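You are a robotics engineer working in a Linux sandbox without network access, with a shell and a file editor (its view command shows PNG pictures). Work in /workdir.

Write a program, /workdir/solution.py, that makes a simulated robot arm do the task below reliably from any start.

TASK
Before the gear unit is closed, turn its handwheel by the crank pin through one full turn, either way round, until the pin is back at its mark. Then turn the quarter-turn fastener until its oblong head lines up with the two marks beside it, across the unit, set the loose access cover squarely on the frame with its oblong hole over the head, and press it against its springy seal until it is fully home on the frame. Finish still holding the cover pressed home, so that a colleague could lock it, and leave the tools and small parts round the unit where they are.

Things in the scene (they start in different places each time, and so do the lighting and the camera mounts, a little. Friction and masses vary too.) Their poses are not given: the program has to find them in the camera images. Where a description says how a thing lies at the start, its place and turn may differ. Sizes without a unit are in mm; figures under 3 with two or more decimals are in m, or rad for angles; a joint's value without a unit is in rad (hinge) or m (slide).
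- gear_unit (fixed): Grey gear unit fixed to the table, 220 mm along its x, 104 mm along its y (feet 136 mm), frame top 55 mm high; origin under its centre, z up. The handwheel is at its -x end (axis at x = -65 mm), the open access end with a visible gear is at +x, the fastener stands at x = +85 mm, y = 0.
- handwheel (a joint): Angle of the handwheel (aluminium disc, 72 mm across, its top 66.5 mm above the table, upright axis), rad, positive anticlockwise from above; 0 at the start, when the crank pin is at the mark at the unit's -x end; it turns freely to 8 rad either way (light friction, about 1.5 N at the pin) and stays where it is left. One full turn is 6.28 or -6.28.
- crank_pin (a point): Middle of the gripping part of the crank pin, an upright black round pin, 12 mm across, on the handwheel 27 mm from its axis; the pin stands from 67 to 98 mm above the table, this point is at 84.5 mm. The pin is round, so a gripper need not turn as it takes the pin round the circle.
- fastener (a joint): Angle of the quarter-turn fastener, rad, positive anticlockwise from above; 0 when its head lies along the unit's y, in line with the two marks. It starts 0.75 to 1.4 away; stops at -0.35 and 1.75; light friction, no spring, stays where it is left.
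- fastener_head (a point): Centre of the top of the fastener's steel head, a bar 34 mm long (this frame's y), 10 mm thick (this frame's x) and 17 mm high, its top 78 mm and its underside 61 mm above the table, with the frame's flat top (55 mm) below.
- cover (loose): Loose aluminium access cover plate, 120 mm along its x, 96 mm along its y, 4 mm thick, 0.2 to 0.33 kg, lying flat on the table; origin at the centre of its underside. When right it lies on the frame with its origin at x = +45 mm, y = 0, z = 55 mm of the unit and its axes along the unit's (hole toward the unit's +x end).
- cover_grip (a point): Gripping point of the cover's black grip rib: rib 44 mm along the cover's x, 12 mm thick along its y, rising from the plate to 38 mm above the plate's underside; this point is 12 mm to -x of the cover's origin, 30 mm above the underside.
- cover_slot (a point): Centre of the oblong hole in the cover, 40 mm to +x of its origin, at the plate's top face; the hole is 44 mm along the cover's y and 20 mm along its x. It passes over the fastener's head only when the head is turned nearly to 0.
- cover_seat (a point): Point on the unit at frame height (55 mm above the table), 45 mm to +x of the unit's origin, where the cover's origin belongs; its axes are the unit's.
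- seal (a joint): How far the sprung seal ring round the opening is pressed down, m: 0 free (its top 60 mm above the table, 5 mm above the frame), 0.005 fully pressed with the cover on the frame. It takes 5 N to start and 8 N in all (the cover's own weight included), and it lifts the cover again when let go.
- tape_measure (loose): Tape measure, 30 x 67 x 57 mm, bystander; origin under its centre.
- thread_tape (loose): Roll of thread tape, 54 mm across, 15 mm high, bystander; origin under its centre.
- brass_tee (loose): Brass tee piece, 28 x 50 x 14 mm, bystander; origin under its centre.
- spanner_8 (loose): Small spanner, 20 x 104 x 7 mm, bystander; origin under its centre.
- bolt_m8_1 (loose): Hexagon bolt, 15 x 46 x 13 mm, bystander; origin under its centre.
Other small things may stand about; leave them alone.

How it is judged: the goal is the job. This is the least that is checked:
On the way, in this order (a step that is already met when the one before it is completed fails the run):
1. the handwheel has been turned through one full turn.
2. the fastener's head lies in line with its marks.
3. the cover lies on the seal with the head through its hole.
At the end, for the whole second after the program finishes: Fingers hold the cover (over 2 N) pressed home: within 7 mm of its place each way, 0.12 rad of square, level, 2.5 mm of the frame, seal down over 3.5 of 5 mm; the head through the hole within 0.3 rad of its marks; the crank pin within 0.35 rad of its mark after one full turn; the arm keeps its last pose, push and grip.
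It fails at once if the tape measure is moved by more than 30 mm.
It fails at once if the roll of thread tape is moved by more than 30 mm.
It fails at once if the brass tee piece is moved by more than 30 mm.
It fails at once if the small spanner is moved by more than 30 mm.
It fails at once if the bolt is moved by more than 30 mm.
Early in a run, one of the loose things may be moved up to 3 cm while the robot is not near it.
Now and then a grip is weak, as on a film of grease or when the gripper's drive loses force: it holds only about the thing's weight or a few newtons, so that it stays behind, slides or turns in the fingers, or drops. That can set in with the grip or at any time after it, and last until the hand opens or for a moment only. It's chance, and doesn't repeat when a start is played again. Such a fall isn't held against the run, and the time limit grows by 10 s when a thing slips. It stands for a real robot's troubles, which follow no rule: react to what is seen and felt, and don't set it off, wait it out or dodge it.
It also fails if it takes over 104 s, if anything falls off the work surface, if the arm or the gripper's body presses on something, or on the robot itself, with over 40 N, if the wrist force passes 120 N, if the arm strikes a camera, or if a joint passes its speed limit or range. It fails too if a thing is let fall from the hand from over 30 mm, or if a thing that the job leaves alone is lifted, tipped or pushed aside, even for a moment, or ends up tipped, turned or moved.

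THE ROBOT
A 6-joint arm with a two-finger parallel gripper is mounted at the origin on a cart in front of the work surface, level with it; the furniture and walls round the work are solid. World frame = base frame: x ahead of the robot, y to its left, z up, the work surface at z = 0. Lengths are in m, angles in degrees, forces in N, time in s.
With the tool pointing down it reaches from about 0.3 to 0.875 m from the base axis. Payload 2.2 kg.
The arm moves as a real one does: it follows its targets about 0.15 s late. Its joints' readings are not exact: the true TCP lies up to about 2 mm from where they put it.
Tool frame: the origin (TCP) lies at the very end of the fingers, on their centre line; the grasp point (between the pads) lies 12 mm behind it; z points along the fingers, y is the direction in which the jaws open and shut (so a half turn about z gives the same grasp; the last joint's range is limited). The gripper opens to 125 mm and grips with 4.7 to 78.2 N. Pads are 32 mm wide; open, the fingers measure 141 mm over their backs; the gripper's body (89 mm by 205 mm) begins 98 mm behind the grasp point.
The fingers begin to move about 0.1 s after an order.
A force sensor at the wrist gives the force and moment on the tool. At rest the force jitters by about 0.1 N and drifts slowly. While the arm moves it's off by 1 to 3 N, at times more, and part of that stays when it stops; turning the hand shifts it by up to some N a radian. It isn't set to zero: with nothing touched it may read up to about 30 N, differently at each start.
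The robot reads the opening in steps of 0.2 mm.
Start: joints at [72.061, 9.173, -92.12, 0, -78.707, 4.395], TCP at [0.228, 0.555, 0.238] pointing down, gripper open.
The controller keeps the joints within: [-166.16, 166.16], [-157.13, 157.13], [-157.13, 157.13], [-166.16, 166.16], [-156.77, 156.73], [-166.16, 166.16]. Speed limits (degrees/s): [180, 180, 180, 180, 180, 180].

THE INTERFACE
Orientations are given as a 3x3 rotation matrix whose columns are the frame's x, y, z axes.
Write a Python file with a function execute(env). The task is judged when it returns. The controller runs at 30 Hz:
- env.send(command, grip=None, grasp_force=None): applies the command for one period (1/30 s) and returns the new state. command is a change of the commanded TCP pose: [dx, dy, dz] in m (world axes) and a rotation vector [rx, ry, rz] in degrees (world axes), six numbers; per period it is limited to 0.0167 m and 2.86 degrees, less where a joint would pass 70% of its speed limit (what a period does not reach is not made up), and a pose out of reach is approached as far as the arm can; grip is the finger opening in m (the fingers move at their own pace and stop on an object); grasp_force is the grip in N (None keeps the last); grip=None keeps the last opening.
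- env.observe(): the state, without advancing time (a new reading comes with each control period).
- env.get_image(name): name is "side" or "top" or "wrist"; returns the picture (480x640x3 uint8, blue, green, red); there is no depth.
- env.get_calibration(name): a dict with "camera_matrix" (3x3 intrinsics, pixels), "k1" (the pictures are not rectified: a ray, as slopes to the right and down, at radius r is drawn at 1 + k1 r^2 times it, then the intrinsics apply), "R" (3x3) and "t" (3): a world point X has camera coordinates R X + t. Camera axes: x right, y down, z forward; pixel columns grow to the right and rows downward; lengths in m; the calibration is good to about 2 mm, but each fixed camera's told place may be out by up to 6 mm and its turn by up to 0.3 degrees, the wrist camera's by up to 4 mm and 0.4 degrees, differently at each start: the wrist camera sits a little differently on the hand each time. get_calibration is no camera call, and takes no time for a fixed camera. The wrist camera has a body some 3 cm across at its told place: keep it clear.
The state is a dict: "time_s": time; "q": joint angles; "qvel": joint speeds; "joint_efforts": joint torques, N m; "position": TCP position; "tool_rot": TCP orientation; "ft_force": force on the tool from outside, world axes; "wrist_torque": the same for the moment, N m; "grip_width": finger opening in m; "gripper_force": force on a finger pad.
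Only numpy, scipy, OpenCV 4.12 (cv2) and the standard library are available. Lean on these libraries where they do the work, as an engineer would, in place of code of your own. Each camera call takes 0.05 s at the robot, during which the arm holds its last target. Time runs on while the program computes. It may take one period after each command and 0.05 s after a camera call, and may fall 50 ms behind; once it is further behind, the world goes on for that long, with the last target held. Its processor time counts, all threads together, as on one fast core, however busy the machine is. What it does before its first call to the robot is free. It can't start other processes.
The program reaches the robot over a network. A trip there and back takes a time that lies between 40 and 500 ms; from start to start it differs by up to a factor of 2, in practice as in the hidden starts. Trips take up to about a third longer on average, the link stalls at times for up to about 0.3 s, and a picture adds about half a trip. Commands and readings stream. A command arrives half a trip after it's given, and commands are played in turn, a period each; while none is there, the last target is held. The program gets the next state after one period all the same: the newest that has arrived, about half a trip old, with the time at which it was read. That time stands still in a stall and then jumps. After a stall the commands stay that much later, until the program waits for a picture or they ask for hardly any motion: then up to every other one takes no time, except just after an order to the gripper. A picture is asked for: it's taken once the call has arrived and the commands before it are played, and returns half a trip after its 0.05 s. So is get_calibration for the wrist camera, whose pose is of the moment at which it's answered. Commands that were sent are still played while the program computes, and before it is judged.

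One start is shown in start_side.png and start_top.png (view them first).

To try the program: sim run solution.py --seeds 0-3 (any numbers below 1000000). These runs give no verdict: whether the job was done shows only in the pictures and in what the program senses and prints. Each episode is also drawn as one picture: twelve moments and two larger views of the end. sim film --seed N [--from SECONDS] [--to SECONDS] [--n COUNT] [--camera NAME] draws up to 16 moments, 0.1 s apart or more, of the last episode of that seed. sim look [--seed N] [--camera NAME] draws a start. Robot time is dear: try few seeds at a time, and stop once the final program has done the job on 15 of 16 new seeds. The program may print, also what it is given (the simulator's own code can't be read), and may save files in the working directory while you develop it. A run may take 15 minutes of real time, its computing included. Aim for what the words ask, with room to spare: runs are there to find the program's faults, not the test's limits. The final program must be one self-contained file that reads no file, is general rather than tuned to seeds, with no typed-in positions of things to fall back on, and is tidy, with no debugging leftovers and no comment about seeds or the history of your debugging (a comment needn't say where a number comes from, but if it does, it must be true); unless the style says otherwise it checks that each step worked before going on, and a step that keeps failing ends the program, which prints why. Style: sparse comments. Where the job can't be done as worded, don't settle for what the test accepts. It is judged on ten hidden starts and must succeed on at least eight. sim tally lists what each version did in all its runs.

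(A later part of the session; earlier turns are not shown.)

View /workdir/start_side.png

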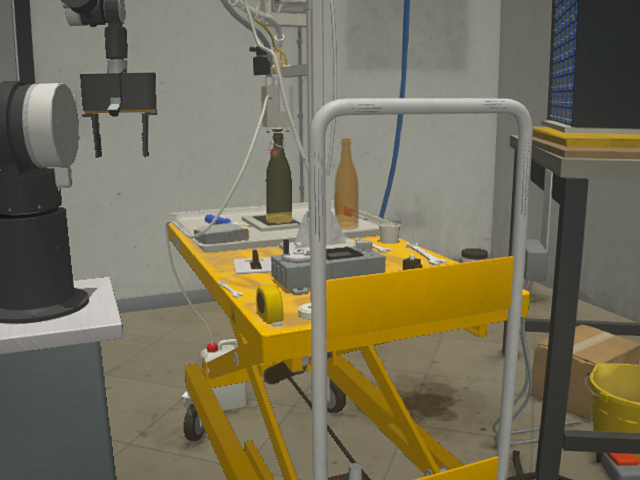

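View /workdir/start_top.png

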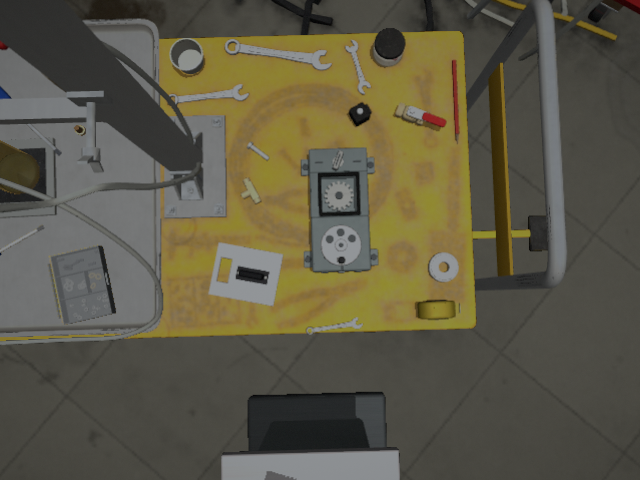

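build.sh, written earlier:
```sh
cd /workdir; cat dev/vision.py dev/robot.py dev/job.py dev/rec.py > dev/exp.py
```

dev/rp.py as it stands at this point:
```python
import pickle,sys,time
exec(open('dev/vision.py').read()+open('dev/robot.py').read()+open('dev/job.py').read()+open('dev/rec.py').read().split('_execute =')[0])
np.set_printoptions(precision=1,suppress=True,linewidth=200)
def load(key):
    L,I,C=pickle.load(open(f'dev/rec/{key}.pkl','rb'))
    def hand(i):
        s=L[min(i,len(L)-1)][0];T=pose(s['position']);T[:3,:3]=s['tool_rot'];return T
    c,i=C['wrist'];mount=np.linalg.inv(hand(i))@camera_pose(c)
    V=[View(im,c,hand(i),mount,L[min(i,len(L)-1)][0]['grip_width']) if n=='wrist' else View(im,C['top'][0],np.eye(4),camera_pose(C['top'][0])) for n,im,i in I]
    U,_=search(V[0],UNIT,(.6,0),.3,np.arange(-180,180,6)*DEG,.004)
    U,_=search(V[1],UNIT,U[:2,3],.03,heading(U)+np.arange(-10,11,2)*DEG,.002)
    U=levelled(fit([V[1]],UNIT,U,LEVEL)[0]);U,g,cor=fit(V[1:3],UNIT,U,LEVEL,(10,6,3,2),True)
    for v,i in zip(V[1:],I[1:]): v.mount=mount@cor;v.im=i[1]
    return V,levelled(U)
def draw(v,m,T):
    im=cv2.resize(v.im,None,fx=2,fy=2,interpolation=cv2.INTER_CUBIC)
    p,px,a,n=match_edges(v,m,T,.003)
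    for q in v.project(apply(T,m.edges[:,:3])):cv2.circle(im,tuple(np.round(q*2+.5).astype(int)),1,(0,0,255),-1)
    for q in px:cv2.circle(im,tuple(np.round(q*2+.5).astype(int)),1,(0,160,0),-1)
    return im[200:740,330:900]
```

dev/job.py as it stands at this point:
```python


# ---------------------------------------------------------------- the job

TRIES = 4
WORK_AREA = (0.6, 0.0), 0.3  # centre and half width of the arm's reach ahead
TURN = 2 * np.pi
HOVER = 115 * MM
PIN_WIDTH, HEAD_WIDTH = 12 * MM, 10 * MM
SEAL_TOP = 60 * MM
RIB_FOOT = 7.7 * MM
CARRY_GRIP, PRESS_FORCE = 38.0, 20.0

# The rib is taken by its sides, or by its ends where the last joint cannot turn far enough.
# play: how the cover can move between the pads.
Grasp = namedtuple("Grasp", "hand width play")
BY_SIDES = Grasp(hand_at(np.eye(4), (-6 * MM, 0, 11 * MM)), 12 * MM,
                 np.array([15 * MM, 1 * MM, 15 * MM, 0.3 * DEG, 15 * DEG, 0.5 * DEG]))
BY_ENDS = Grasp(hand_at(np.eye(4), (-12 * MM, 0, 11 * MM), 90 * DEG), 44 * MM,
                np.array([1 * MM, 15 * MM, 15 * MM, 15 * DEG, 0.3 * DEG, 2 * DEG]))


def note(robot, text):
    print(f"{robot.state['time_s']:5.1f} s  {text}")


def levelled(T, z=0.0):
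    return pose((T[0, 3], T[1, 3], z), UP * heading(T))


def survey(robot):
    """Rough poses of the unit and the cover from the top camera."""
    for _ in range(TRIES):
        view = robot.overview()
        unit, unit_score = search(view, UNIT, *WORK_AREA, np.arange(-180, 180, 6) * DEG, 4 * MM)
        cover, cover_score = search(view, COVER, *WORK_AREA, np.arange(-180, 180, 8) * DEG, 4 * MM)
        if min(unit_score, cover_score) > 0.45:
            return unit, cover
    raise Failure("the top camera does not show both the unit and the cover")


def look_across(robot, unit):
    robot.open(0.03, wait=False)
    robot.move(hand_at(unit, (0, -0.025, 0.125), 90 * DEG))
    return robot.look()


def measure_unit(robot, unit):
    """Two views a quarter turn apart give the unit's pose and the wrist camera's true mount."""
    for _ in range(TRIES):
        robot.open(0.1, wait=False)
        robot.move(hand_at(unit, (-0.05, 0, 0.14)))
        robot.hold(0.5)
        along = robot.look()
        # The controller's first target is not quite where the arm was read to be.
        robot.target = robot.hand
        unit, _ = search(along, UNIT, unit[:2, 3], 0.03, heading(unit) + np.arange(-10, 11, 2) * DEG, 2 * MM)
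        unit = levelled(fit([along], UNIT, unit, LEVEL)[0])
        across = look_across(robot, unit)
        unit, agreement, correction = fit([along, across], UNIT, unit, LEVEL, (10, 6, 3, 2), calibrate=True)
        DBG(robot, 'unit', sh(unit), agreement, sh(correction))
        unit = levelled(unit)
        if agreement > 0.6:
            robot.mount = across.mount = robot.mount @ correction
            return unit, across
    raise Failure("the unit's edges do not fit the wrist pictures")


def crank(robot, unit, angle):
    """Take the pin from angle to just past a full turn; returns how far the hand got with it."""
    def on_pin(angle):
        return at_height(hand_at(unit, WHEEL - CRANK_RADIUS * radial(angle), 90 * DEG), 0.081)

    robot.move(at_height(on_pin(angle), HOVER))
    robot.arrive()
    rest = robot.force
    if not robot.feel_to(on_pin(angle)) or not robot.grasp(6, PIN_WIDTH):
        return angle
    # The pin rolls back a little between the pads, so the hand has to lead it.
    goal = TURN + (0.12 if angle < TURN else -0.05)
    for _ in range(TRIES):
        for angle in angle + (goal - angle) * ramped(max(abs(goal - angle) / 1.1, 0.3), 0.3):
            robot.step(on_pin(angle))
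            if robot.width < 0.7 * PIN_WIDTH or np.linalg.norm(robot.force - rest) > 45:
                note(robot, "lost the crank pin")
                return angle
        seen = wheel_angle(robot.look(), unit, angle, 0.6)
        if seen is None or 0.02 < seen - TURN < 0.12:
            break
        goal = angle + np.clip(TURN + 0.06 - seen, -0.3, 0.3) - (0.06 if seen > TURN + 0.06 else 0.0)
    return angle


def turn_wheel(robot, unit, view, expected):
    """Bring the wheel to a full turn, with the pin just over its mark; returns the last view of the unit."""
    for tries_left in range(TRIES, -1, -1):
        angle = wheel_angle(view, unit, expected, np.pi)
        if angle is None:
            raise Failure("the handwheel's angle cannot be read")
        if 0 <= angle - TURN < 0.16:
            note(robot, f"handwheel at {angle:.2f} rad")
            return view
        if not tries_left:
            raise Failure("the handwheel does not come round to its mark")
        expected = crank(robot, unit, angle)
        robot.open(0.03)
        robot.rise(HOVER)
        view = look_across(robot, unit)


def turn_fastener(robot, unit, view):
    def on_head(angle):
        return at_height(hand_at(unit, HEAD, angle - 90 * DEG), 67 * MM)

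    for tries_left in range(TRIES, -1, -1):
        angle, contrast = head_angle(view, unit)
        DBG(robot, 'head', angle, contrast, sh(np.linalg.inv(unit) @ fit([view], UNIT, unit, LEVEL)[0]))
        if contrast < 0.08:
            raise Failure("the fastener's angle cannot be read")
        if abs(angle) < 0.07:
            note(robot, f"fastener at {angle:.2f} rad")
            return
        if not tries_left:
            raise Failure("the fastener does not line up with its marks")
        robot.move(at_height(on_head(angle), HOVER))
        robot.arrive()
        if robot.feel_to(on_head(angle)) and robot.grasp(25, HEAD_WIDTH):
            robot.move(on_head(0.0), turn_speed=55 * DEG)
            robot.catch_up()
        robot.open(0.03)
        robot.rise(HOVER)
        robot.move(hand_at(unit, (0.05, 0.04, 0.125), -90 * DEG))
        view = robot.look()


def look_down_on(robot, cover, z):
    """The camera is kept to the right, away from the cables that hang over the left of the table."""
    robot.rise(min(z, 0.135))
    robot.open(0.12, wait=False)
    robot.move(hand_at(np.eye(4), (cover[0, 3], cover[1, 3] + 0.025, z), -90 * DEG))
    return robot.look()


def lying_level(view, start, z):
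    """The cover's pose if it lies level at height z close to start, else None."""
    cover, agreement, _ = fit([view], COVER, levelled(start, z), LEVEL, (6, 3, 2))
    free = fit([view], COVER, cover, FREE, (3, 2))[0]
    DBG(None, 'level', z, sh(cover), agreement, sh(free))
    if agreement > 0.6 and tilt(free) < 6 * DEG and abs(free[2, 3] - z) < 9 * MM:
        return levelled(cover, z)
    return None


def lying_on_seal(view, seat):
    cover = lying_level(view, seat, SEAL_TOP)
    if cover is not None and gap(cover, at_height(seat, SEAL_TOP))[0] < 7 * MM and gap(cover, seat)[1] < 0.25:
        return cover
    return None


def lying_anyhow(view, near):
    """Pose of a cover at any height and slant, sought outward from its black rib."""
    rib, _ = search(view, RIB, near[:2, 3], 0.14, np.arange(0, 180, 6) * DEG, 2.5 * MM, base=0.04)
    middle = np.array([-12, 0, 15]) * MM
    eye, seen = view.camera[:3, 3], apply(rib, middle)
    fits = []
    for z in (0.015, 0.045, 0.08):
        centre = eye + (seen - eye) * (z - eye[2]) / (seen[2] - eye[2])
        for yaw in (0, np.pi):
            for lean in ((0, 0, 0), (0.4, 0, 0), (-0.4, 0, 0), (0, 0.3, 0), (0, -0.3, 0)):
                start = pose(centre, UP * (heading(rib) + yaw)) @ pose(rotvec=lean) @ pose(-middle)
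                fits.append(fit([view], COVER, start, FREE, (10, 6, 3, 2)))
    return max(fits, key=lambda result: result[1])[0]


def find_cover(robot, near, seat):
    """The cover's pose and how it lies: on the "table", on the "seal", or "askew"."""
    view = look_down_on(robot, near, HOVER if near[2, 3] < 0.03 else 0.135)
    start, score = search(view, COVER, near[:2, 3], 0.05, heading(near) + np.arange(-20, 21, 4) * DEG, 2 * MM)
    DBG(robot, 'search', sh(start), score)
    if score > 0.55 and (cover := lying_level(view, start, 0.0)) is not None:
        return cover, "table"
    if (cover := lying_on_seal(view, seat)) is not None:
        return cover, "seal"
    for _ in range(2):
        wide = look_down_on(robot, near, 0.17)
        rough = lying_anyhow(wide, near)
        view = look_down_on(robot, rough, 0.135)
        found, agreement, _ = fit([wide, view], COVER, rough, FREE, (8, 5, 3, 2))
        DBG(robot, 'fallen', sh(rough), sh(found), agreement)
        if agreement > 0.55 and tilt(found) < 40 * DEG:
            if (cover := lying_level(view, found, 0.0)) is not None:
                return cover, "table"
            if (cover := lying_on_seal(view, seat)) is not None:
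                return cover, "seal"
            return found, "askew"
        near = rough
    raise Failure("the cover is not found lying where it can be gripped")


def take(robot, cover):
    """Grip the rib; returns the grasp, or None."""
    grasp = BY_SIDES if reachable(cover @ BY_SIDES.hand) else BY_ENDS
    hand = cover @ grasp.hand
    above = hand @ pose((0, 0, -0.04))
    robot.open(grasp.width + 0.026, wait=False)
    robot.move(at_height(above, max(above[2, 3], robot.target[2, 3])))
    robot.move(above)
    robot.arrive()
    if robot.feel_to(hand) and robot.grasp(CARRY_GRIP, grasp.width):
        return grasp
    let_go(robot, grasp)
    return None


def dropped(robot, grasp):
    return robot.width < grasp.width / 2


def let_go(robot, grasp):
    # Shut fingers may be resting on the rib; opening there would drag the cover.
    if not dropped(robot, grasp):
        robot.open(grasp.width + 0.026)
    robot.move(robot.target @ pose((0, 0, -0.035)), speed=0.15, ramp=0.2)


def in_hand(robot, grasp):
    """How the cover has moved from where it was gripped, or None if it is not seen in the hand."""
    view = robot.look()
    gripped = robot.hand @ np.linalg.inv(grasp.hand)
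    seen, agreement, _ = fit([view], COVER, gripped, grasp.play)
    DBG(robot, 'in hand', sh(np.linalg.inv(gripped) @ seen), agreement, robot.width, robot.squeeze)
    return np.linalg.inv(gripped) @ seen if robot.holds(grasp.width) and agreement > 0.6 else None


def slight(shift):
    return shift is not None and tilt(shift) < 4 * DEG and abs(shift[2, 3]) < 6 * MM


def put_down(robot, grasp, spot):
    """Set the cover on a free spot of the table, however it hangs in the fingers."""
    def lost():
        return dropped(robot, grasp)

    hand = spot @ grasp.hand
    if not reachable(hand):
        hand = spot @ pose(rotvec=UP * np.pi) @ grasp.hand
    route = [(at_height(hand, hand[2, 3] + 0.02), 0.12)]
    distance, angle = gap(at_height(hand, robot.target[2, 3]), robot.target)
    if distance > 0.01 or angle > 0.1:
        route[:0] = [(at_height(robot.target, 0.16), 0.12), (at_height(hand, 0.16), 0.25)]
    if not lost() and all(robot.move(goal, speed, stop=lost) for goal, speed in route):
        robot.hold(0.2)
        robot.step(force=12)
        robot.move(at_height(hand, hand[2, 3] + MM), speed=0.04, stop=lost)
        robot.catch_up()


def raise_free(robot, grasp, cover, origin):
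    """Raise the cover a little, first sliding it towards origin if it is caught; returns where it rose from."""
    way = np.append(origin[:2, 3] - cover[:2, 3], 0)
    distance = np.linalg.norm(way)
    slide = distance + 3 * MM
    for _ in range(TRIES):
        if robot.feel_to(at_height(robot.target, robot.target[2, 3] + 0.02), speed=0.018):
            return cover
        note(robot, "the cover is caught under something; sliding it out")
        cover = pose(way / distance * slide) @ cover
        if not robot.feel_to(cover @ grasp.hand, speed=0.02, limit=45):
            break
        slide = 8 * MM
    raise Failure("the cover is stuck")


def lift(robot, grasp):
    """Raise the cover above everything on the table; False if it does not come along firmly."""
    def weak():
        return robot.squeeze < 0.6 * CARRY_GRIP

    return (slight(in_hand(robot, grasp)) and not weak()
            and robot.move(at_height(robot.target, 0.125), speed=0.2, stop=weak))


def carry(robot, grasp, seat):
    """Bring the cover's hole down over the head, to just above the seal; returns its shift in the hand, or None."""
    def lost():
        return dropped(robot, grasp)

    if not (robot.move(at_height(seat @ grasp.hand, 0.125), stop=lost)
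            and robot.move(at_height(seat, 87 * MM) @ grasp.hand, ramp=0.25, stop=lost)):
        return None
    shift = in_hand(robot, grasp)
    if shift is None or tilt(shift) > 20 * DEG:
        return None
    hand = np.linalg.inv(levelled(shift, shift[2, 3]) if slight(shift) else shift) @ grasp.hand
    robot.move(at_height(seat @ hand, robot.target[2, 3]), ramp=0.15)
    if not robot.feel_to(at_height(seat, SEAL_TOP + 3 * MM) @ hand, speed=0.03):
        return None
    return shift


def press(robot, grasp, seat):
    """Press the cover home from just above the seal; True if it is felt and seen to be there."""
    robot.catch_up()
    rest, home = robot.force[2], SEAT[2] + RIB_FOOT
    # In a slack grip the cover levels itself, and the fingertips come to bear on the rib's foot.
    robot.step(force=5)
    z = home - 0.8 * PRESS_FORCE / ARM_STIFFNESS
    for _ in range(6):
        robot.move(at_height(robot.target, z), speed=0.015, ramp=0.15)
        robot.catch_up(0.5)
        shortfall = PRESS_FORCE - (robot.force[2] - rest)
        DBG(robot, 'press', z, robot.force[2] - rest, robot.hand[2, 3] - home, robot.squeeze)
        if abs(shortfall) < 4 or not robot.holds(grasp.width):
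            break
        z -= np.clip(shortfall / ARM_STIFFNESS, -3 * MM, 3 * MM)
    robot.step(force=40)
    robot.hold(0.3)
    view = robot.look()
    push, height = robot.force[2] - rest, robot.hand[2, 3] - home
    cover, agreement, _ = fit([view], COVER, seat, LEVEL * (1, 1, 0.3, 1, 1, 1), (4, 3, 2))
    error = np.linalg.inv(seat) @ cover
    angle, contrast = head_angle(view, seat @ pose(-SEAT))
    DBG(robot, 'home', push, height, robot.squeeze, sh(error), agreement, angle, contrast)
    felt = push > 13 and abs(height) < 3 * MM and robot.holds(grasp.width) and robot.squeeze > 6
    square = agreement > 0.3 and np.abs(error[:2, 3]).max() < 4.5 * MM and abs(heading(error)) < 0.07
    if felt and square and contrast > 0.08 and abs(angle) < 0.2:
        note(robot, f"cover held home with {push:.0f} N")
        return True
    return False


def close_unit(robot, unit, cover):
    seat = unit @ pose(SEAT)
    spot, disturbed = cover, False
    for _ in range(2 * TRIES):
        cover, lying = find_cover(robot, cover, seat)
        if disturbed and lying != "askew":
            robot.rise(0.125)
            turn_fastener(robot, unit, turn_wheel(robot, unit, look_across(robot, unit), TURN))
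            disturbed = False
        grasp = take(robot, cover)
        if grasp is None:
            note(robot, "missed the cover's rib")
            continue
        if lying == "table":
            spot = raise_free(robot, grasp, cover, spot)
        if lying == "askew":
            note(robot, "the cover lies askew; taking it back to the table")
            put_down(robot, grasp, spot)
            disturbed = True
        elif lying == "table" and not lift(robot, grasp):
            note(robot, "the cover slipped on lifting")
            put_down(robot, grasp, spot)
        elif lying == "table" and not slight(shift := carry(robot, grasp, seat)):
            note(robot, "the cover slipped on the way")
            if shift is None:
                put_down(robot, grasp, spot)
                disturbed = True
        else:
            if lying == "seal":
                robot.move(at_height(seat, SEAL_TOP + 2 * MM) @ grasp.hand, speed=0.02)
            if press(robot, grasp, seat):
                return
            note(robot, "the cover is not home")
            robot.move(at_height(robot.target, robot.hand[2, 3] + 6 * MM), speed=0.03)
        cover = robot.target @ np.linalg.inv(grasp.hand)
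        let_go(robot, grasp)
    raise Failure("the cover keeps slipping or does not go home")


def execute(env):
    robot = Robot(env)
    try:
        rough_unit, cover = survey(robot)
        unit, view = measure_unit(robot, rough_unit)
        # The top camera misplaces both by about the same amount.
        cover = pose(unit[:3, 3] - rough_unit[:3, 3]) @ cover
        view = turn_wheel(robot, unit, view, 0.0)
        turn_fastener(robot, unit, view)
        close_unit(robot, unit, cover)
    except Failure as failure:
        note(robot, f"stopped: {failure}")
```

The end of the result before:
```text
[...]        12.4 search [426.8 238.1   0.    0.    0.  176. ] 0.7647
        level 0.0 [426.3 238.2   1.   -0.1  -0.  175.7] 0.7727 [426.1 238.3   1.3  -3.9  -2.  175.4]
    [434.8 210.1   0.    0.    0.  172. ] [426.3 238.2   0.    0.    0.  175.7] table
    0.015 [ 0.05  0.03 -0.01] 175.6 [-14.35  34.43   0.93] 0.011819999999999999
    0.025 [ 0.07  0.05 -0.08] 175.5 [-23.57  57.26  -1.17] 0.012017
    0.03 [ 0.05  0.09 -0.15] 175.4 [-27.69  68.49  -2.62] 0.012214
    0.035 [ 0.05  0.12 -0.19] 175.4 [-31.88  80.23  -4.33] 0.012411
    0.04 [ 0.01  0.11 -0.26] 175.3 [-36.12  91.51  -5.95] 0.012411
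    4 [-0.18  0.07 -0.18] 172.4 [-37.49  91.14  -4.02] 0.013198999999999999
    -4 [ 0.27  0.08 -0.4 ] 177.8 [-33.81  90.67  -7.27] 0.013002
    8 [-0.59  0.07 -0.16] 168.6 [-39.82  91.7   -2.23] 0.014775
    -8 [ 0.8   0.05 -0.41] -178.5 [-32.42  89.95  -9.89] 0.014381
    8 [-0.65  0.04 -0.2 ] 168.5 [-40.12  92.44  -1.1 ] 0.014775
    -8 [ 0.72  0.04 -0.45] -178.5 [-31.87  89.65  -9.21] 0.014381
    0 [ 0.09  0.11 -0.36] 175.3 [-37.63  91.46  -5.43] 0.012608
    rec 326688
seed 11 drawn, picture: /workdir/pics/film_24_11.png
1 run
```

```bash
cd /workdir; python3 - <<'E'
s=open('dev/job.py').read()
a=s.index("    way = np.append(origin");b=s.index("def carry(")
s=s[:a]+'''    way = np.append(origin[:2, 3] - cover[:2, 3], 0)
    rest, slide = robot.force, np.linalg.norm(way) + 3 * MM
    for _ in range(TRIES):
        if robot.feel_to(at_height(robot.target, robot.target[2, 3] + 0.02), speed=0.018):
            return cover
        note(robot, "the cover is caught under something; sliding it out")
        cover = pose(way / np.linalg.norm(way) * slide) @ cover
        if not robot.feel_to(cover @ grasp.hand, 0.02, MAX_PULL) or np.linalg.norm(robot.force - rest) > MAX_PULL:
            break
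        slide = 8 * MM
    robot.move(robot.hand, speed=0.05)
    robot.catch_up()
    let_go(robot, grasp)
    raise Failure("the cover is jammed and does not come free with a safe pull")


def lift(robot, grasp):
    """Raise the cover above everything on the table; False if it does not come along firmly."""
    def weak():
        return robot.squeeze < 0.6 * CARRY_GRIP

    # A cable can hide the cover here; then the fingers' feel alone decides.
    shift = in_hand(robot, grasp)
    if weak() or (shift is not None and (abs(shift[2, 3]) > 7 * MM or tilt(shift) > 10 * DEG)):
        return False
    return robot.move(at_height(robot.target, 0.125), speed=0.2, stop=weak)


'''+s[b:]
s=s.replace("CARRY_GRIP, PRESS_FORCE = 38.0, 20.0","CARRY_GRIP, PRESS_FORCE, MAX_PULL = 38.0, 20.0, 70.0")
s=s.replace("robot.holds(grasp.width) and agreement > 0.6 else","robot.holds(grasp.width) and agreement > 0.55 else")
open('dev/job.py','w').write(s)
E
cat >> dev/build.sh <<'E'
cat dev/vision.py dev/robot.py dev/job.py | grep -v '^ *DBG(' > solution.py
E
sh dev/build.sh; sim run dev/exp.py --seeds 11,33,38 | grep -v drawn; cat solution.py
```

```text
seed 11: ran (42.98 s, 0.07 s of it while the program computed)
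  peaks (forces smoothed over 0.04 s; joint_speed as a share of its limit): {'wrist_N': 70.3, 'joint_speed': 0.43}
  printed:
       6.3 unit [ 498.7 -126.    -0.5    0.    -0.3  -16.4] 0.8183 [ 1.1 -3.6 -2.8 -0.2 -0.6 -0.1]
        wheel -0.0097 0.5299
        wheel 6.2138 0.6
        wheel 6.3218 0.6
        wheel 6.3206 0.6
     18.9 s  handwheel at 6.32 rad
       18.9 head 1.367 0.3843 [ 0.4 -0.4 -0.2 -0.2 -0.3  0.1]
       27.0 head 0.0009 0.3713 [ 0.5  0.4 -0.6 -0.1 -0.4 -0. ]
     27.0 s  fastener at 0.00 rad
       29.2 search [426.7 238.    0.    0.    0.  176. ] 0.7648
        level 0.0 [426.7 238.2   1.1  -0.1  -0.  175.7] 0.767 [426.5 238.3   1.5  -3.7  -2.1 175.4]
     36.8 s  the cover is caught under something; sliding it out
     41.6 s  stopped: the cover is jammed and does not come free with a safe pull
    rec 326688
seed 33: ran (51.3 s, 0.12 s of it while the program computed)
  peaks (forces smoothed over 0.04 s; joint_speed as a share of its limit): {'wrist_N': 19.87, 'joint_speed': 0.43}
  printed:
       6.4 unit [585.3 -62.4  -0.2  -0.1  -0.3  -8.7] 0.8727 [ 1.   2.5 -0.1 -0.4 -0.1 -0. ]
        wheel -0.006 0.5152
        wheel 6.1746 0.5146
        wheel 6.3216 0.517
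        wheel 6.3276 0.5278
     19.5 s  handwheel at 6.33 rad
       19.5 head 0.881 0.2933 [ 0.5 -0.   0.2 -0.1 -0.3 -0. ]
       27.6 head -0.0049 0.277 [ 0.5  0.7 -0.6 -0.  -0.5 -0.1]
     27.6 s  fastener at -0.00 rad
       29.6 search [473.3 199.6   0.    0.    0.  104. ] 0.8328
        level 0.0 [473.6 199.    1.3  -0.1   0.1 103.1] 1.0 [473.6 199.    1.8  -0.4   1.  103.1]
     36.5 s  the cover is caught under something; sliding it out
       41.4 in hand [-0.8  0.   1.2 -0.   3.4 -0.3] 0.5248 0.0118 37.9856
       45.1 in hand [-1.1  0.1  1.  -0.   3.2 -0.2] 0.92 0.0118 37.9865
       48.9 press 0.0591 21.2416 0.0001 9.5047
       49.9 home 21.3574 0.0001 46.255 [-0.3 -1.3  1.5  0.1 -0.1  0.5] 0.7143 -0.0029 0.3798
     49.9 s  cover held home with 21 N
    rec 117581
seed 38: ran (44.47 s, 0.08 s of it while the program computed)
  peaks (forces smoothed over 0.04 s; joint_speed as a share of its limit): {'wrist_N': 18.06, 'joint_speed': 0.55}
  printed:
       6.3 unit [565.8 -35.3   0.1  -0.   -0.3   4.4] 0.8006 [ 0.3 -3.3 -0.5 -0.2 -0.2 -0. ]
        wheel -0.0106 0.4958
        wheel 6.2038 0.5721
        wheel 6.3215 0.5816
        wheel 6.3239 0.5437
     19.3 s  handwheel at 6.32 rad
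       19.3 head 1.0318 0.3412 [ 0.5 -0.1  0.2 -0.2 -0.2  0. ]
       27.6 head -0.0 0.2853 [ 0.4  0.4 -0.5 -0.  -0.3 -0.1]
     27.6 s  fastener at -0.00 rad
       29.5 search [461.8 170.7   0.    0.    0.  -72. ] 0.76
        level 0.0 [461.5 171.3   0.4   0.1   0.1 -72.8] 1.0 [461.5 171.3   0.    1.4   0.6 -72.6]
       34.9 in hand [-0.2  0.2 -0.2  0.   0.6 -0.3] 1.0 0.0118 37.9939
       38.2 in hand [-0.8  0.1 -0.4 -0.  -0.5 -0.1] 0.7788 0.0118 37.9939
       42.0 press 0.0591 20.3101 0.0001 9.2085
       43.0 home 20.3079 0.0001 47.414 [-0.2 -1.2  1.2  0.  -0.   0.7] 0.6337 -0.0223 0.1864
     43.0 s  cover held home with 20 N
    rec 200388
3 run
"""Turn the handwheel once, line up the fastener, fit the cover and hold it pressed home."""
from collections import namedtuple
from itertools import product

import cv2
import numpy as np
from scipy.ndimage import maximum_filter1d
from scipy.optimize import least_squares
from scipy.spatial.transform import Rotation

cv2.setNumThreads(1)

MM = 1e-3
DEG = np.pi / 180
UP = np.array([0.0, 0.0, 1.0])

# Points of the unit, in its own frame.
WHEEL = np.array([-65, 0, 66.5]) * MM
HEAD = np.array([85, 0, 78]) * MM
SEAT = np.array([45, 0, 55]) * MM
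CRANK_RADIUS = 27 * MM


class Failure(Exception):
    pass


# ---------------------------------------------------------------- geometry

def pose(position=(0, 0, 0), rotvec=(0, 0, 0)):
    T = np.eye(4)
    T[:3, :3] = cv2.Rodrigues(np.array(rotvec, float))[0]
    T[:3, 3] = position
    return T


def apply(T, points):
    return np.asarray(points) @ T[:3, :3].T + T[:3, 3]


def heading(T):
    return np.arctan2(T[1, 0], T[0, 0])


def tilt(T):
    return np.arccos(min(1.0, abs(T[2, 2])))


def wrap(angle, period=2 * np.pi):
    return (angle + period / 2) % period - period / 2


def radial(angle):
    return np.stack([np.cos(angle), np.sin(angle), np.zeros_like(angle)], -1)


# ---------------------------------------------------------------- models

# Edge rows: point, outward normal, wall height below the point, signs of the outward steps in greyness and lightness.
# Cues: channel, region where it is high, region where it is low, usual contrast. Regions are in mm.
Model = namedtuple("Model", "edges cues height reach plain")
GREY, LIGHT = 0, 1
CLEAR_STEP = 0.05


def box_edges(x0, x1, y, z, wall, grey=0, light=0, hole=False):
    corners = np.array([[x0, -y, z], [x1, -y, z], [x1, y, z], [x0, y, z]], float)
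    rows = []
    for a, b in zip(corners, np.roll(corners, -1, 0)):
        length = np.linalg.norm(b - a)
        along = (b - a) / length
        normal = np.cross(along, UP) * (-1 if hole else 1)
        for s in np.linspace(3, length - 3, int(length / 4)):
            rows.append([*(a + s * along) * MM, *normal, wall * MM, grey, light])
    return np.array(rows)


def disc_edges(centre, radius):
    normals = radial(np.linspace(0, 2 * np.pi, 48, endpoint=False))
    return np.array([[*(centre + radius * n), *n, 0, 0, -1] for n in normals])


def box(x0, x1, y):
    return lambda u, v: (u > x0) & (u < x1) & (abs(v) < y)


def minus(region, hole):
    return lambda u, v: region(u, v) & ~hole(u, v)


UNIT = Model(
    np.vstack([box_edges(-110, 110, 52, 54, 54, grey=-1),
               box_edges(-10.8, 65.4, 37, 60, 5, light=1),
               box_edges(-4.8, 59, 31, 60, 5, light=1, hole=True),
               disc_edges(WHEEL, 35.7 * MM)]),
    [(GREY, box(-110, 110, 52), minus(box(-122, 122, 64), box(-112, 112, 54)), 0.8),
     (LIGHT, minus(box(-20, 74, 46), minus(box(-13, 67, 39), box(-2, 56, 28))),
      minus(box(-11, 65, 37), box(-4, 58, 30)), 0.8)],
    0.057, 0.140, plain=False)
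COVER = Model(
    np.vstack([box_edges(-60.7, 60.7, 48.7, 4, 4, grey=-1, light=-1),
               box_edges(30.2, 49.8, 21.8, 4, 4, grey=-1, light=-1, hole=True),
               box_edges(-41, 17, 12, 7, 3, light=1)]),
    [(GREY, minus(box(-60, 60, 48), box(30, 50, 22)), minus(box(-68, 68, 56), box(-61, 61, 49)), 0.8),
     (GREY, minus(box(20, 60, 34), box(29, 51, 23)), box(31, 49, 21), 0.8),
     (LIGHT, minus(box(-54, 28, 30), box(-45, 21, 19)), box(-41, 17, 12), 1.0)],
    0.004, 0.090, plain=True)
RIB = COVER._replace(cues=COVER.cues[2:])


# ---------------------------------------------------------------- vision

class View:
    """A picture and the pose of its carrier: the hand, or the world for a fixed camera."""

    def __init__(self, image, calibration, carrier, mount, opening=None):
        self.K, self.k1 = np.asarray(calibration["camera_matrix"]), calibration["k1"]
        self.carrier, self.mount = carrier, mount
        white = np.float32(np.percentile(image[::4, ::4].max(2), 90))
        bgr = cv2.GaussianBlur(image.astype(np.float32), (0, 0), 0.6) / white
        warm = (bgr[..., 1] + bgr[..., 2]) / 2
        grey = np.clip(1.25 - 2.5 * (warm - bgr[..., 0]) / (warm + 0.06), 0, 1)
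        clear = np.ones(grey.shape, np.float32)
        if opening is not None:
            self.mask_hand(clear, opening)
        self.layers = cv2.merge([grey, bgr.max(2), bgr[..., 0] - warm, clear])

    def mask_hand(self, clear, opening):
        parts = [[(x, y, -0.11) for x in (-0.1, 0.02) for y in (-0.2, 0.2)]]
        for side in (-1, 1):
            parts.append([(x, side * (opening / 2 + y), z) for x in (-0.02, 0.02)
                          for y, z in ((-0.003, 0.003), (0.011, 0.003), (-0.003, -0.11), (0.017, -0.11))])
        for part in parts:
            outline = cv2.convexHull(self.project(apply(self.carrier, part)).astype(np.int32))
            cv2.fillConvexPoly(clear, outline, 0)

    @property
    def camera(self):
        return self.carrier @ self.mount

    def project(self, points, correction=np.eye(4)):
        camera = self.camera @ correction
        local = (points - camera[:3, 3]) @ camera[:3, :3]
        slope = local[..., :2] / np.maximum(local[..., 2:], 0.01)
        slope = slope * (1 + self.k1 * (slope ** 2).sum(-1, keepdims=True))
        return slope * np.diag(self.K)[:2] + self.K[:2, 2]

    def sample(self, points):
        """Greyness, lightness, blueness and visibility at a 2-D array of world points."""
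        values = cv2.remap(self.layers, self.project(points).astype(np.float32), None, cv2.INTER_LINEAR)
        return values[..., 0], values[..., 1], values[..., 2], values[..., 3] > 0.99


def search(view, model, centre, radius, yaws, step, base=0.0):
    """Best level pose of the model near centre by template matching, and its score from 0 to 1."""
    def grid(half):
        ticks = np.arange(-int(half / step), int(half / step) + 1) * step
        return np.meshgrid(ticks, ticks)

    x, y = grid(radius + model.reach)
    grey, light, _, clear = view.sample(np.dstack([x + centre[0], y + centre[1], 0 * x + base + model.height]))
    scene = np.where(clear, grey, 0.5), np.log(np.where(clear, light, 0.5) + 0.1)
    u, v = grid(model.reach)
    margin = len(u) // 2
    best = -np.inf, None
    for yaw in yaws:
        c, s = np.cos(yaw) / MM, np.sin(yaw) / MM
        local = c * u + s * v, c * v - s * u
        scores = 1.0
        for channel, high, low, usual in model.cues:
            high, low = high(*local), low(*local)
            template = (high / high.sum() - low / low.sum()).astype(np.float32)
            contrast = cv2.matchTemplate(scene[channel], template, cv2.TM_CCORR)
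            scores = scores * np.tanh(np.maximum(contrast, 0) / usual)
        _, score, _, (col, row) = cv2.minMaxLoc(scores ** (1 / len(model.cues)))
        if score > best[0]:
            at = row + margin, col + margin
            best = score, pose([centre[0] + x[at], centre[1] + y[at], base], UP * yaw)
    return best[1], best[0]


def match_edges(view, model, T, span):
    """Model points, the edge pixels found within span of them, the edges' normals, and how many were in sight."""
    edges = model.edges
    points, normals = edges[:, :3].copy(), edges[:, 3:6]
    eye = apply(np.linalg.inv(T), view.camera[:3, 3])
    facing = ((eye - points) * normals).sum(1) > 0
    points[facing, 2] -= edges[facing, 6]
    pitch = 0.4 * MM
    offsets = np.arange(-int(span / pitch) - 2, int(span / pitch) + 3) * pitch
    grey, light, blue, clear = view.sample(apply(T, points[:, None] + offsets[:, None] * normals[:, None]))
    # Steps are ranked on scales that play down shadows, then placed on linear ones.
    grey_rank, grey_rise, light_rank, light_rise = (
        edges[:, [column]] * (profile[:, 4:] - profile[:, :-4])
        for column, profile in ((7, grey), (7, blue), (8, 0.5 * np.log(light + 0.1)), (8, light)))
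    rank = np.maximum(grey_rank, light_rank)
    if model.plain:
        # Going outward over a plain face, the first clear step is its own edge; later ones lie behind it.
        first = ((rank > CLEAR_STEP) & (rank >= maximum_filter1d(rank, 5))).argmax(1)
    else:
        first = rank.argmax(1)
    at = np.arange(len(points)), first
    rise = np.where((grey_rank[at] > light_rank[at])[:, None], grey_rise, light_rise)
    rise = rise * (abs(np.arange(rise.shape[1]) - first[:, None]) <= 4)
    weight = np.maximum(rise - 0.5 * rise.max(1, keepdims=True), 0) + 1e-9
    offset = weight @ offsets[2:-2] / weight.sum(1)
    in_sight = clear.all(1)
    found = in_sight & (rank[at] > CLEAR_STEP)
    on_edge = (points + offset[:, None] * normals)[found]
    pixels = view.project(apply(T, on_edge))
    along = view.project(apply(T, on_edge + MM * np.cross(UP, normals[found]))) - pixels
    across = along[:, ::-1] * [1, -1] / np.linalg.norm(along, axis=1, keepdims=True)
    return points[found], pixels, across, in_sight.sum()


LEVEL = np.array([20 * MM, 20 * MM, 1.5 * MM, 0.2 * DEG, 0.2 * DEG, 10 * DEG])
FREE = np.array([20 * MM, 20 * MM, 20 * MM, 15 * DEG, 15 * DEG, 15 * DEG])
MOUNT = np.array([3 * MM] * 3 + [0.3 * DEG] * 3)


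def fit(views, model, start, freedom, spans=(5, 3, 2), calibrate=False):
    """Pose that lays the model on the pictures' edges, the share of edges that agree, and the mount's correction."""
    sigma = np.r_[freedom, MOUNT] if calibrate else freedom

    def unpack(x):
        x = x * sigma
        return start @ pose(x[:3], x[3:6]), pose(x[6:9], x[9:]) if calibrate else np.eye(4)

    def misfit(x, matches):
        T, correction = unpack(x)
        return np.concatenate([((view.project(apply(T, points), correction) - pixels) * across).sum(1)
                               for view, (points, pixels, across, _) in zip(views, matches)])

    def residual(x, matches, scale):
        e = misfit(x, matches) / scale
        return np.r_[np.sign(e) * np.sqrt(np.log1p(e * e)) * scale, 0.7 * x]

    x = np.zeros(len(sigma))
    for span in spans:
        T, correction = unpack(x)
        matches = []
        for view in views:
            told = view.mount
            view.mount = told @ correction
            matches.append(match_edges(view, model, T, span * MM))
            view.mount = told
        x = least_squares(residual, x, args=(matches, 0.3 * span), method="lm", ftol=1e-3, max_nfev=8 * len(x)).x
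    T, correction = unpack(x)
    agreement = (abs(misfit(x, matches)) < 1.2).sum() / max(60, sum(m[3] for m in matches))
    return T, agreement, correction


def darkest_turn(view, T, centre, dark, bright, angles, slack=(0,)):
    """Turn about centre at which the dark points most undercut their bright partners, and that contrast."""
    turned = np.stack([apply(pose(centre, UP * angle), np.vstack([dark, bright])) for angle in angles])
    scores = []
    for shift in product(slack, slack, [0]):
        _, light, _, clear = view.sample(apply(T, turned + shift))
        level = np.log(light + 0.05).reshape(len(angles), -1, len(dark))
        contrast = np.clip(level[:, 1:].min(1) - level[:, 0], -0.2, 0.6)
        scores.append((contrast * clear.reshape(level.shape).all(1)).mean(1))
    score = max(scores, key=np.max)
    near_peak = abs(angles - angles[score.argmax()]) < 0.25
    return np.average(angles, weights=np.maximum(score - 0.8 * score.max(), 1e-9) * near_peak), score.max()


def wheel_angle(view, unit, expected, leeway):
    """From the three holes opposite the pin; None if they are not seen within leeway of expected."""
    holes = np.repeat(23 * MM * radial(np.array([-60, 0, 60]) * DEG), 12, 0)
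    spokes = radial(np.tile(np.arange(12) * 30 * DEG, 3))
    angle, contrast = darkest_turn(view, unit, WHEEL, holes + 5 * MM * spokes, holes + 9 * MM * spokes,
                                   expected + np.arange(-leeway, leeway, DEG))
    return angle if contrast > 0.2 else None
< truncated lines 333-567 >
...t and the cover from the top camera."""
    for _ in range(TRIES):
        view = robot.overview()
        unit, unit_score = search(view, UNIT, *WORK_AREA, np.arange(-180, 180, 6) * DEG, 4 * MM)
        cover, cover_score = search(view, COVER, *WORK_AREA, np.arange(-180, 180, 8) * DEG, 4 * MM)
        if min(unit_score, cover_score) > 0.45:
            return unit, cover
    raise Failure("the top camera does not show both the unit and the cover")


def look_across(robot, unit):
    robot.open(0.03, wait=False)
    robot.move(hand_at(unit, (0, -0.025, 0.125), 90 * DEG))
    return robot.look()


def measure_unit(robot, unit):
    """Two views a quarter turn apart give the unit's pose and the wrist camera's true mount."""
    for _ in range(TRIES):
        robot.open(0.1, wait=False)
        robot.move(hand_at(unit, (-0.05, 0, 0.14)))
        robot.hold(0.5)
        along = robot.look()
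        # The controller's first target is not quite where the arm was read to be.
        robot.target = robot.hand
        unit, _ = search(along, UNIT, unit[:2, 3], 0.03, heading(unit) + np.arange(-10, 11, 2) * DEG, 2 * MM)
        unit = levelled(fit([along], UNIT, unit, LEVEL)[0])
        across = look_across(robot, unit)
        unit, agreement, correction = fit([along, across], UNIT, unit, LEVEL, (10, 6, 3, 2), calibrate=True)
        unit = levelled(unit)
        if agreement > 0.6:
            robot.mount = across.mount = robot.mount @ correction
            return unit, across
    raise Failure("the unit's edges do not fit the wrist pictures")


def crank(robot, unit, angle):
    """Take the pin from angle to just past a full turn; returns how far the hand got with it."""
    def on_pin(angle):
        return at_height(hand_at(unit, WHEEL - CRANK_RADIUS * radial(angle), 90 * DEG), 0.081)

    robot.move(at_height(on_pin(angle), HOVER))
    robot.arrive()
    rest = robot.force
    if not robot.feel_to(on_pin(angle)) or not robot.grasp(6, PIN_WIDTH):
        return angle
    # The pin rolls back a little between the pads, so the hand has to lead it.
    goal = TURN + (0.12 if angle < TURN else -0.05)
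    for _ in range(TRIES):
        for angle in angle + (goal - angle) * ramped(max(abs(goal - angle) / 1.1, 0.3), 0.3):
            robot.step(on_pin(angle))
            if robot.width < 0.7 * PIN_WIDTH or np.linalg.norm(robot.force - rest) > 45:
                note(robot, "lost the crank pin")
                return angle
        seen = wheel_angle(robot.look(), unit, angle, 0.6)
        if seen is None or 0.02 < seen - TURN < 0.12:
            break
        goal = angle + np.clip(TURN + 0.06 - seen, -0.3, 0.3) - (0.06 if seen > TURN + 0.06 else 0.0)
    return angle


def turn_wheel(robot, unit, view, expected):
    """Bring the wheel to a full turn, with the pin just over its mark; returns the last view of the unit."""
    for tries_left in range(TRIES, -1, -1):
        angle = wheel_angle(view, unit, expected, np.pi)
        if angle is None:
            raise Failure("the handwheel's angle cannot be read")
        if 0 <= angle - TURN < 0.16:
            note(robot, f"handwheel at {angle:.2f} rad")
            return view
        if not tries_left:
            raise Failure("the handwheel does not come round to its mark")
        expected = crank(robot, unit, angle)
        robot.open(0.03)
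        robot.rise(HOVER)
        view = look_across(robot, unit)


def turn_fastener(robot, unit, view):
    def on_head(angle):
        return at_height(hand_at(unit, HEAD, angle - 90 * DEG), 67 * MM)

    for tries_left in range(TRIES, -1, -1):
        angle, contrast = head_angle(view, unit)
        if contrast < 0.08:
            raise Failure("the fastener's angle cannot be read")
        if abs(angle) < 0.07:
            note(robot, f"fastener at {angle:.2f} rad")
            return
        if not tries_left:
            raise Failure("the fastener does not line up with its marks")
        robot.move(at_height(on_head(angle), HOVER))
        robot.arrive()
        if robot.feel_to(on_head(angle)) and robot.grasp(25, HEAD_WIDTH):
            robot.move(on_head(0.0), turn_speed=55 * DEG)
            robot.catch_up()
        robot.open(0.03)
        robot.rise(HOVER)
        robot.move(hand_at(unit, (0.05, 0.04, 0.125), -90 * DEG))
        view = robot.look()


def look_down_on(robot, cover, z):
    """The camera is kept to the right, away from the cables that hang over the left of the table."""
    robot.rise(min(z, 0.135))
    robot.open(0.12, wait=False)
    robot.move(hand_at(np.eye(4), (cover[0, 3], cover[1, 3] + 0.025, z), -90 * DEG))
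    return robot.look()


def lying_level(view, start, z):
    """The cover's pose if it lies level at height z close to start, else None."""
    cover, agreement, _ = fit([view], COVER, levelled(start, z), LEVEL, (6, 3, 2))
    free = fit([view], COVER, cover, FREE, (3, 2))[0]
    if agreement > 0.6 and tilt(free) < 6 * DEG and abs(free[2, 3] - z) < 9 * MM:
        return levelled(cover, z)
    return None


def lying_on_seal(view, seat):
    cover = lying_level(view, seat, SEAL_TOP)
    if cover is not None and gap(cover, at_height(seat, SEAL_TOP))[0] < 7 * MM and gap(cover, seat)[1] < 0.25:
        return cover
    return None


def lying_anyhow(view, near):
    """Pose of a cover at any height and slant, sought outward from its black rib."""
    rib, _ = search(view, RIB, near[:2, 3], 0.14, np.arange(0, 180, 6) * DEG, 2.5 * MM, base=0.04)
    middle = np.array([-12, 0, 15]) * MM
    eye, seen = view.camera[:3, 3], apply(rib, middle)
    fits = []
    for z in (0.015, 0.045, 0.08):
        centre = eye + (seen - eye) * (z - eye[2]) / (seen[2] - eye[2])
        for yaw in (0, np.pi):
            for lean in ((0, 0, 0), (0.4, 0, 0), (-0.4, 0, 0), (0, 0.3, 0), (0, -0.3, 0)):
                start = pose(centre, UP * (heading(rib) + yaw)) @ pose(rotvec=lean) @ pose(-middle)
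                fits.append(fit([view], COVER, start, FREE, (10, 6, 3, 2)))
    return max(fits, key=lambda result: result[1])[0]


def find_cover(robot, near, seat):
    """The cover's pose and how it lies: on the "table", on the "seal", or "askew"."""
    view = look_down_on(robot, near, HOVER if near[2, 3] < 0.03 else 0.135)
    start, score = search(view, COVER, near[:2, 3], 0.05, heading(near) + np.arange(-20, 21, 4) * DEG, 2 * MM)
    if score > 0.55 and (cover := lying_level(view, start, 0.0)) is not None:
        return cover, "table"
    if (cover := lying_on_seal(view, seat)) is not None:
        return cover, "seal"
    for _ in range(2):
        wide = look_down_on(robot, near, 0.17)
        rough = lying_anyhow(wide, near)
        view = look_down_on(robot, rough, 0.135)
        found, agreement, _ = fit([wide, view], COVER, rough, FREE, (8, 5, 3, 2))
        if agreement > 0.55 and tilt(found) < 40 * DEG:
            if (cover := lying_level(view, found, 0.0)) is not None:
                return cover, "table"
            if (cover := lying_on_seal(view, seat)) is not None:
                return cover, "seal"
            return found, "askew"
        near = rough
    raise Failure("the cover is not found lying where it can be gripped")


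def take(robot, cover):
    """Grip the rib; returns the grasp, or None."""
    grasp = BY_SIDES if reachable(cover @ BY_SIDES.hand) else BY_ENDS
    hand = cover @ grasp.hand
    above = hand @ pose((0, 0, -0.04))
    robot.open(grasp.width + 0.026, wait=False)
    robot.move(at_height(above, max(above[2, 3], robot.target[2, 3])))
    robot.move(above)
    robot.arrive()
    if robot.feel_to(hand) and robot.grasp(CARRY_GRIP, grasp.width):
        return grasp
    let_go(robot, grasp)
    return None


def dropped(robot, grasp):
    return robot.width < grasp.width / 2


def let_go(robot, grasp):
    # Shut fingers may be resting on the rib; opening there would drag the cover.
    if not dropped(robot, grasp):
        robot.open(grasp.width + 0.026)
    robot.move(robot.target @ pose((0, 0, -0.035)), speed=0.15, ramp=0.2)


def in_hand(robot, grasp):
    """How the cover has moved from where it was gripped, or None if it is not seen in the hand."""
    view = robot.look()
    gripped = robot.hand @ np.linalg.inv(grasp.hand)
    seen, agreement, _ = fit([view], COVER, gripped, grasp.play)
    return np.linalg.inv(gripped) @ seen if robot.holds(grasp.width) and agreement > 0.55 else None


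def slight(shift):
    return shift is not None and tilt(shift) < 4 * DEG and abs(shift[2, 3]) < 6 * MM


def put_down(robot, grasp, spot):
    """Set the cover on a free spot of the table, however it hangs in the fingers."""
    def lost():
        return dropped(robot, grasp)

    hand = spot @ grasp.hand
    if not reachable(hand):
        hand = spot @ pose(rotvec=UP * np.pi) @ grasp.hand
    route = [(at_height(hand, hand[2, 3] + 0.02), 0.12)]
    distance, angle = gap(at_height(hand, robot.target[2, 3]), robot.target)
    if distance > 0.01 or angle > 0.1:
        route[:0] = [(at_height(robot.target, 0.16), 0.12), (at_height(hand, 0.16), 0.25)]
    if not lost() and all(robot.move(goal, speed, stop=lost) for goal, speed in route):
        robot.hold(0.2)
        robot.step(force=12)
        robot.move(at_height(hand, hand[2, 3] + MM), speed=0.04, stop=lost)
        robot.catch_up()


def raise_free(robot, grasp, cover, origin):
    """Raise the cover a little, first sliding it towards origin if it is caught; returns where it rose from."""
    way = np.append(origin[:2, 3] - cover[:2, 3], 0)
    rest, slide = robot.force, np.linalg.norm(way) + 3 * MM
    for _ in range(TRIES):
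        if robot.feel_to(at_height(robot.target, robot.target[2, 3] + 0.02), speed=0.018):
            return cover
        note(robot, "the cover is caught under something; sliding it out")
        cover = pose(way / np.linalg.norm(way) * slide) @ cover
        if not robot.feel_to(cover @ grasp.hand, 0.02, MAX_PULL) or np.linalg.norm(robot.force - rest) > MAX_PULL:
            break
        slide = 8 * MM
    robot.move(robot.hand, speed=0.05)
    robot.catch_up()
    let_go(robot, grasp)
    raise Failure("the cover is jammed and does not come free with a safe pull")


def lift(robot, grasp):
    """Raise the cover above everything on the table; False if it does not come along firmly."""
    def weak():
        return robot.squeeze < 0.6 * CARRY_GRIP

    # A cable can hide the cover here; then the fingers' feel alone decides.
    shift = in_hand(robot, grasp)
    if weak() or (shift is not None and (abs(shift[2, 3]) > 7 * MM or tilt(shift) > 10 * DEG)):
        return False
    return robot.move(at_height(robot.target, 0.125), speed=0.2, stop=weak)


def carry(robot, grasp, seat):
    """Bring the cover's hole down over the head, to just above the seal; returns its shift in the hand, or None."""
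    def lost():
        return dropped(robot, grasp)

    if not (robot.move(at_height(seat @ grasp.hand, 0.125), stop=lost)
            and robot.move(at_height(seat, 87 * MM) @ grasp.hand, ramp=0.25, stop=lost)):
        return None
    shift = in_hand(robot, grasp)
    if shift is None or tilt(shift) > 20 * DEG:
        return None
    hand = np.linalg.inv(levelled(shift, shift[2, 3]) if slight(shift) else shift) @ grasp.hand
    robot.move(at_height(seat @ hand, robot.target[2, 3]), ramp=0.15)
    if not robot.feel_to(at_height(seat, SEAL_TOP + 3 * MM) @ hand, speed=0.03):
        return None
    return shift


def press(robot, grasp, seat):
    """Press the cover home from just above the seal; True if it is felt and seen to be there."""
    robot.catch_up()
    rest, home = robot.force[2], SEAT[2] + RIB_FOOT
    # In a slack grip the cover levels itself, and the fingertips come to bear on the rib's foot.
    robot.step(force=5)
    z = home - 0.8 * PRESS_FORCE / ARM_STIFFNESS
    for _ in range(6):
        robot.move(at_height(robot.target, z), speed=0.015, ramp=0.15)
        robot.catch_up(0.5)
        shortfall = PRESS_FORCE - (robot.force[2] - rest)
        if abs(shortfall) < 4 or not robot.holds(grasp.width):
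            break
        z -= np.clip(shortfall / ARM_STIFFNESS, -3 * MM, 3 * MM)
    robot.step(force=40)
    robot.hold(0.3)
    view = robot.look()
    push, height = robot.force[2] - rest, robot.hand[2, 3] - home
    cover, agreement, _ = fit([view], COVER, seat, LEVEL * (1, 1, 0.3, 1, 1, 1), (4, 3, 2))
    error = np.linalg.inv(seat) @ cover
    angle, contrast = head_angle(view, seat @ pose(-SEAT))
    felt = push > 13 and abs(height) < 3 * MM and robot.holds(grasp.width) and robot.squeeze > 6
    square = agreement > 0.3 and np.abs(error[:2, 3]).max() < 4.5 * MM and abs(heading(error)) < 0.07
    if felt and square and contrast > 0.08 and abs(angle) < 0.2:
        note(robot, f"cover held home with {push:.0f} N")
        return True
    return False


def close_unit(robot, unit, cover):
    seat = unit @ pose(SEAT)
    spot, disturbed = cover, False
    for _ in range(2 * TRIES):
        cover, lying = find_cover(robot, cover, seat)
        if disturbed and lying != "askew":
            robot.rise(0.125)
            turn_fastener(robot, unit, turn_wheel(robot, unit, look_across(robot, unit), TURN))
            disturbed = False
        grasp = take(robot, cover)
        if grasp is None:
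            note(robot, "missed the cover's rib")
            continue
        if lying == "table":
            spot = raise_free(robot, grasp, cover, spot)
        if lying == "askew":
            note(robot, "the cover lies askew; taking it back to the table")
            put_down(robot, grasp, spot)
            disturbed = True
        elif lying == "table" and not lift(robot, grasp):
            note(robot, "the cover slipped on lifting")
            put_down(robot, grasp, spot)
        elif lying == "table" and not slight(shift := carry(robot, grasp, seat)):
            note(robot, "the cover slipped on the way")
            if shift is None:
                put_down(robot, grasp, spot)
                disturbed = True
        else:
            if lying == "seal":
                robot.move(at_height(seat, SEAL_TOP + 2 * MM) @ grasp.hand, speed=0.02)
            if press(robot, grasp, seat):
                return
            note(robot, "the cover is not home")
            robot.move(at_height(robot.target, robot.hand[2, 3] + 6 * MM), speed=0.03)
        cover = robot.target @ np.linalg.inv(grasp.hand)
        let_go(robot, grasp)
    raise Failure("the cover keeps slipping or does not go home")


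def execute(env):
    robot = Robot(env)
    try:
        rough_unit, cover = survey(robot)
        unit, view = measure_unit(robot, rough_unit)
        # The top camera misplaces both by about the same amount.
        cover = pose(unit[:3, 3] - rough_unit[:3, 3]) @ cover
        view = turn_wheel(robot, unit, view, 0.0)
        turn_fastener(robot, unit, view)
        close_unit(robot, unit, cover)
    except Failure as failure:
        note(robot, f"stopped: {failure}")
```

```bash
cd /workdir; python3 - <<'E'
s=open('dev/vision.py').read()
s=s.replace('''def wrap(angle, period=2 * np.pi):
    return (angle + period / 2) % period - period / 2''','''def wrap(angle):
    return (angle + np.pi) % (2 * np.pi) - np.pi''')
s=s.replace('''    def project(self, points, correction=np.eye(4)):
        camera = self.camera @ correction
''','''    def corrected(self, correction):
        view = copy(self)
        view.mount = self.mount @ correction
        return view

    def project(self, points):
        camera = self.camera
''')
s=s.replace("view.project(apply(T, points), correction)","view.corrected(correction).project(apply(T, points))")
s=s.replace('''        matches = []
        for view in views:
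            told = view.mount
            view.mount = told @ correction
            matches.append(match_edges(view, model, T, span * MM))
            view.mount = told
''','''        matches = [match_edges(view.corrected(correction), model, T, span * MM) for view in views]
''')
s=s.replace("from itertools","from copy import copy\nfrom itertools")
s=s.replace("LEVEL = np.array","# How far a fit may readily move a pose: x, y, z and the turns about them.\nLEVEL = np.array")
s=s.replace("# Edge rows: point, outward normal, wall height below the point, signs of the outward steps in greyness and lightness.","# Edge rows: point, outward normal, wall height below it, signs of the outward steps in greyness and lightness.")
open('dev/vision.py','w').write(s)
E
sh dev/build.sh; grep -c DBG solution.py; python3 -m pyflakes solution.py 2>&1 | head; sim run solution.py --seeds 100-107 | grep -v drawn
```

```text
0
seed 100: ran (45.5 s, 0.09 s of it while the program computed)
  peaks (forces smoothed over 0.04 s; joint_speed as a share of its limit): {'wrist_N': 17.13, 'joint_speed': 0.53}
  printed:
     19.8 s  handwheel at 6.33 rad
     28.2 s  fastener at -0.00 rad
     44.1 s  cover held home with 20 N
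seed 101: ran (45.41 s, 0.08 s of it while the program computed)
  peaks (forces smoothed over 0.04 s; joint_speed as a share of its limit): {'wrist_N': 19.87, 'joint_speed': 0.49}
  printed:
     18.6 s  handwheel at 6.37 rad
     27.0 s  fastener at 0.01 rad
     44.0 s  cover held home with 22 N
seed 102: ran (67.46 s, 0.09 s of it while the program computed)
  peaks (forces smoothed over 0.04 s; joint_speed as a share of its limit): {'wrist_N': 23.15, 'joint_speed': 0.43}
  printed:
     19.9 s  handwheel at 6.30 rad
     28.3 s  fastener at 0.00 rad
     39.3 s  the cover slipped on lifting
     66.0 s  cover held home with 20 N
seed 103: ran (47.33 s, 0.09 s of it while the program computed)
  peaks (forces smoothed over 0.04 s; joint_speed as a share of its limit): {'wrist_N': 18.65, 'joint_speed': 0.43}
  printed:
     19.6 s  handwheel at 6.33 rad
     27.8 s  fastener at -0.00 rad
     45.9 s  cover held home with 20 N
seed 104: ran (46.46 s, 0.07 s of it while the program computed)
  peaks (forces smoothed over 0.04 s; joint_speed as a share of its limit): {'wrist_N': 19.07, 'joint_speed': 0.43}
  printed:
     20.0 s  handwheel at 6.33 rad
     28.8 s  fastener at 0.01 rad
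     45.0 s  cover held home with 21 N
seed 105: ran (43.55 s, 0.09 s of it while the program computed)
  peaks (forces smoothed over 0.04 s; joint_speed as a share of its limit): {'wrist_N': 17.31, 'joint_speed': 0.44}
  printed:
     19.1 s  handwheel at 6.31 rad
     27.2 s  fastener at 0.01 rad
     42.2 s  cover held home with 20 N
seed 106: ran (45.1 s, 0.09 s of it while the program computed)
  peaks (forces smoothed over 0.04 s; joint_speed as a share of its limit): {'wrist_N': 18.04, 'joint_speed': 0.43}
  printed:
     19.7 s  handwheel at 6.34 rad
     28.1 s  fastener at -0.00 rad
     43.7 s  cover held home with 20 N
seed 107: ran (46.41 s, 0.08 s of it while the program computed)
  peaks (forces smoothed over 0.04 s; joint_speed as a share of its limit): {'wrist_N': 17.89, 'joint_speed': 0.43}
  printed:
     19.6 s  handwheel at 6.32 rad
     27.7 s  fastener at 0.01 rad
     45.0 s  cover held home with 21 N
8 run
```

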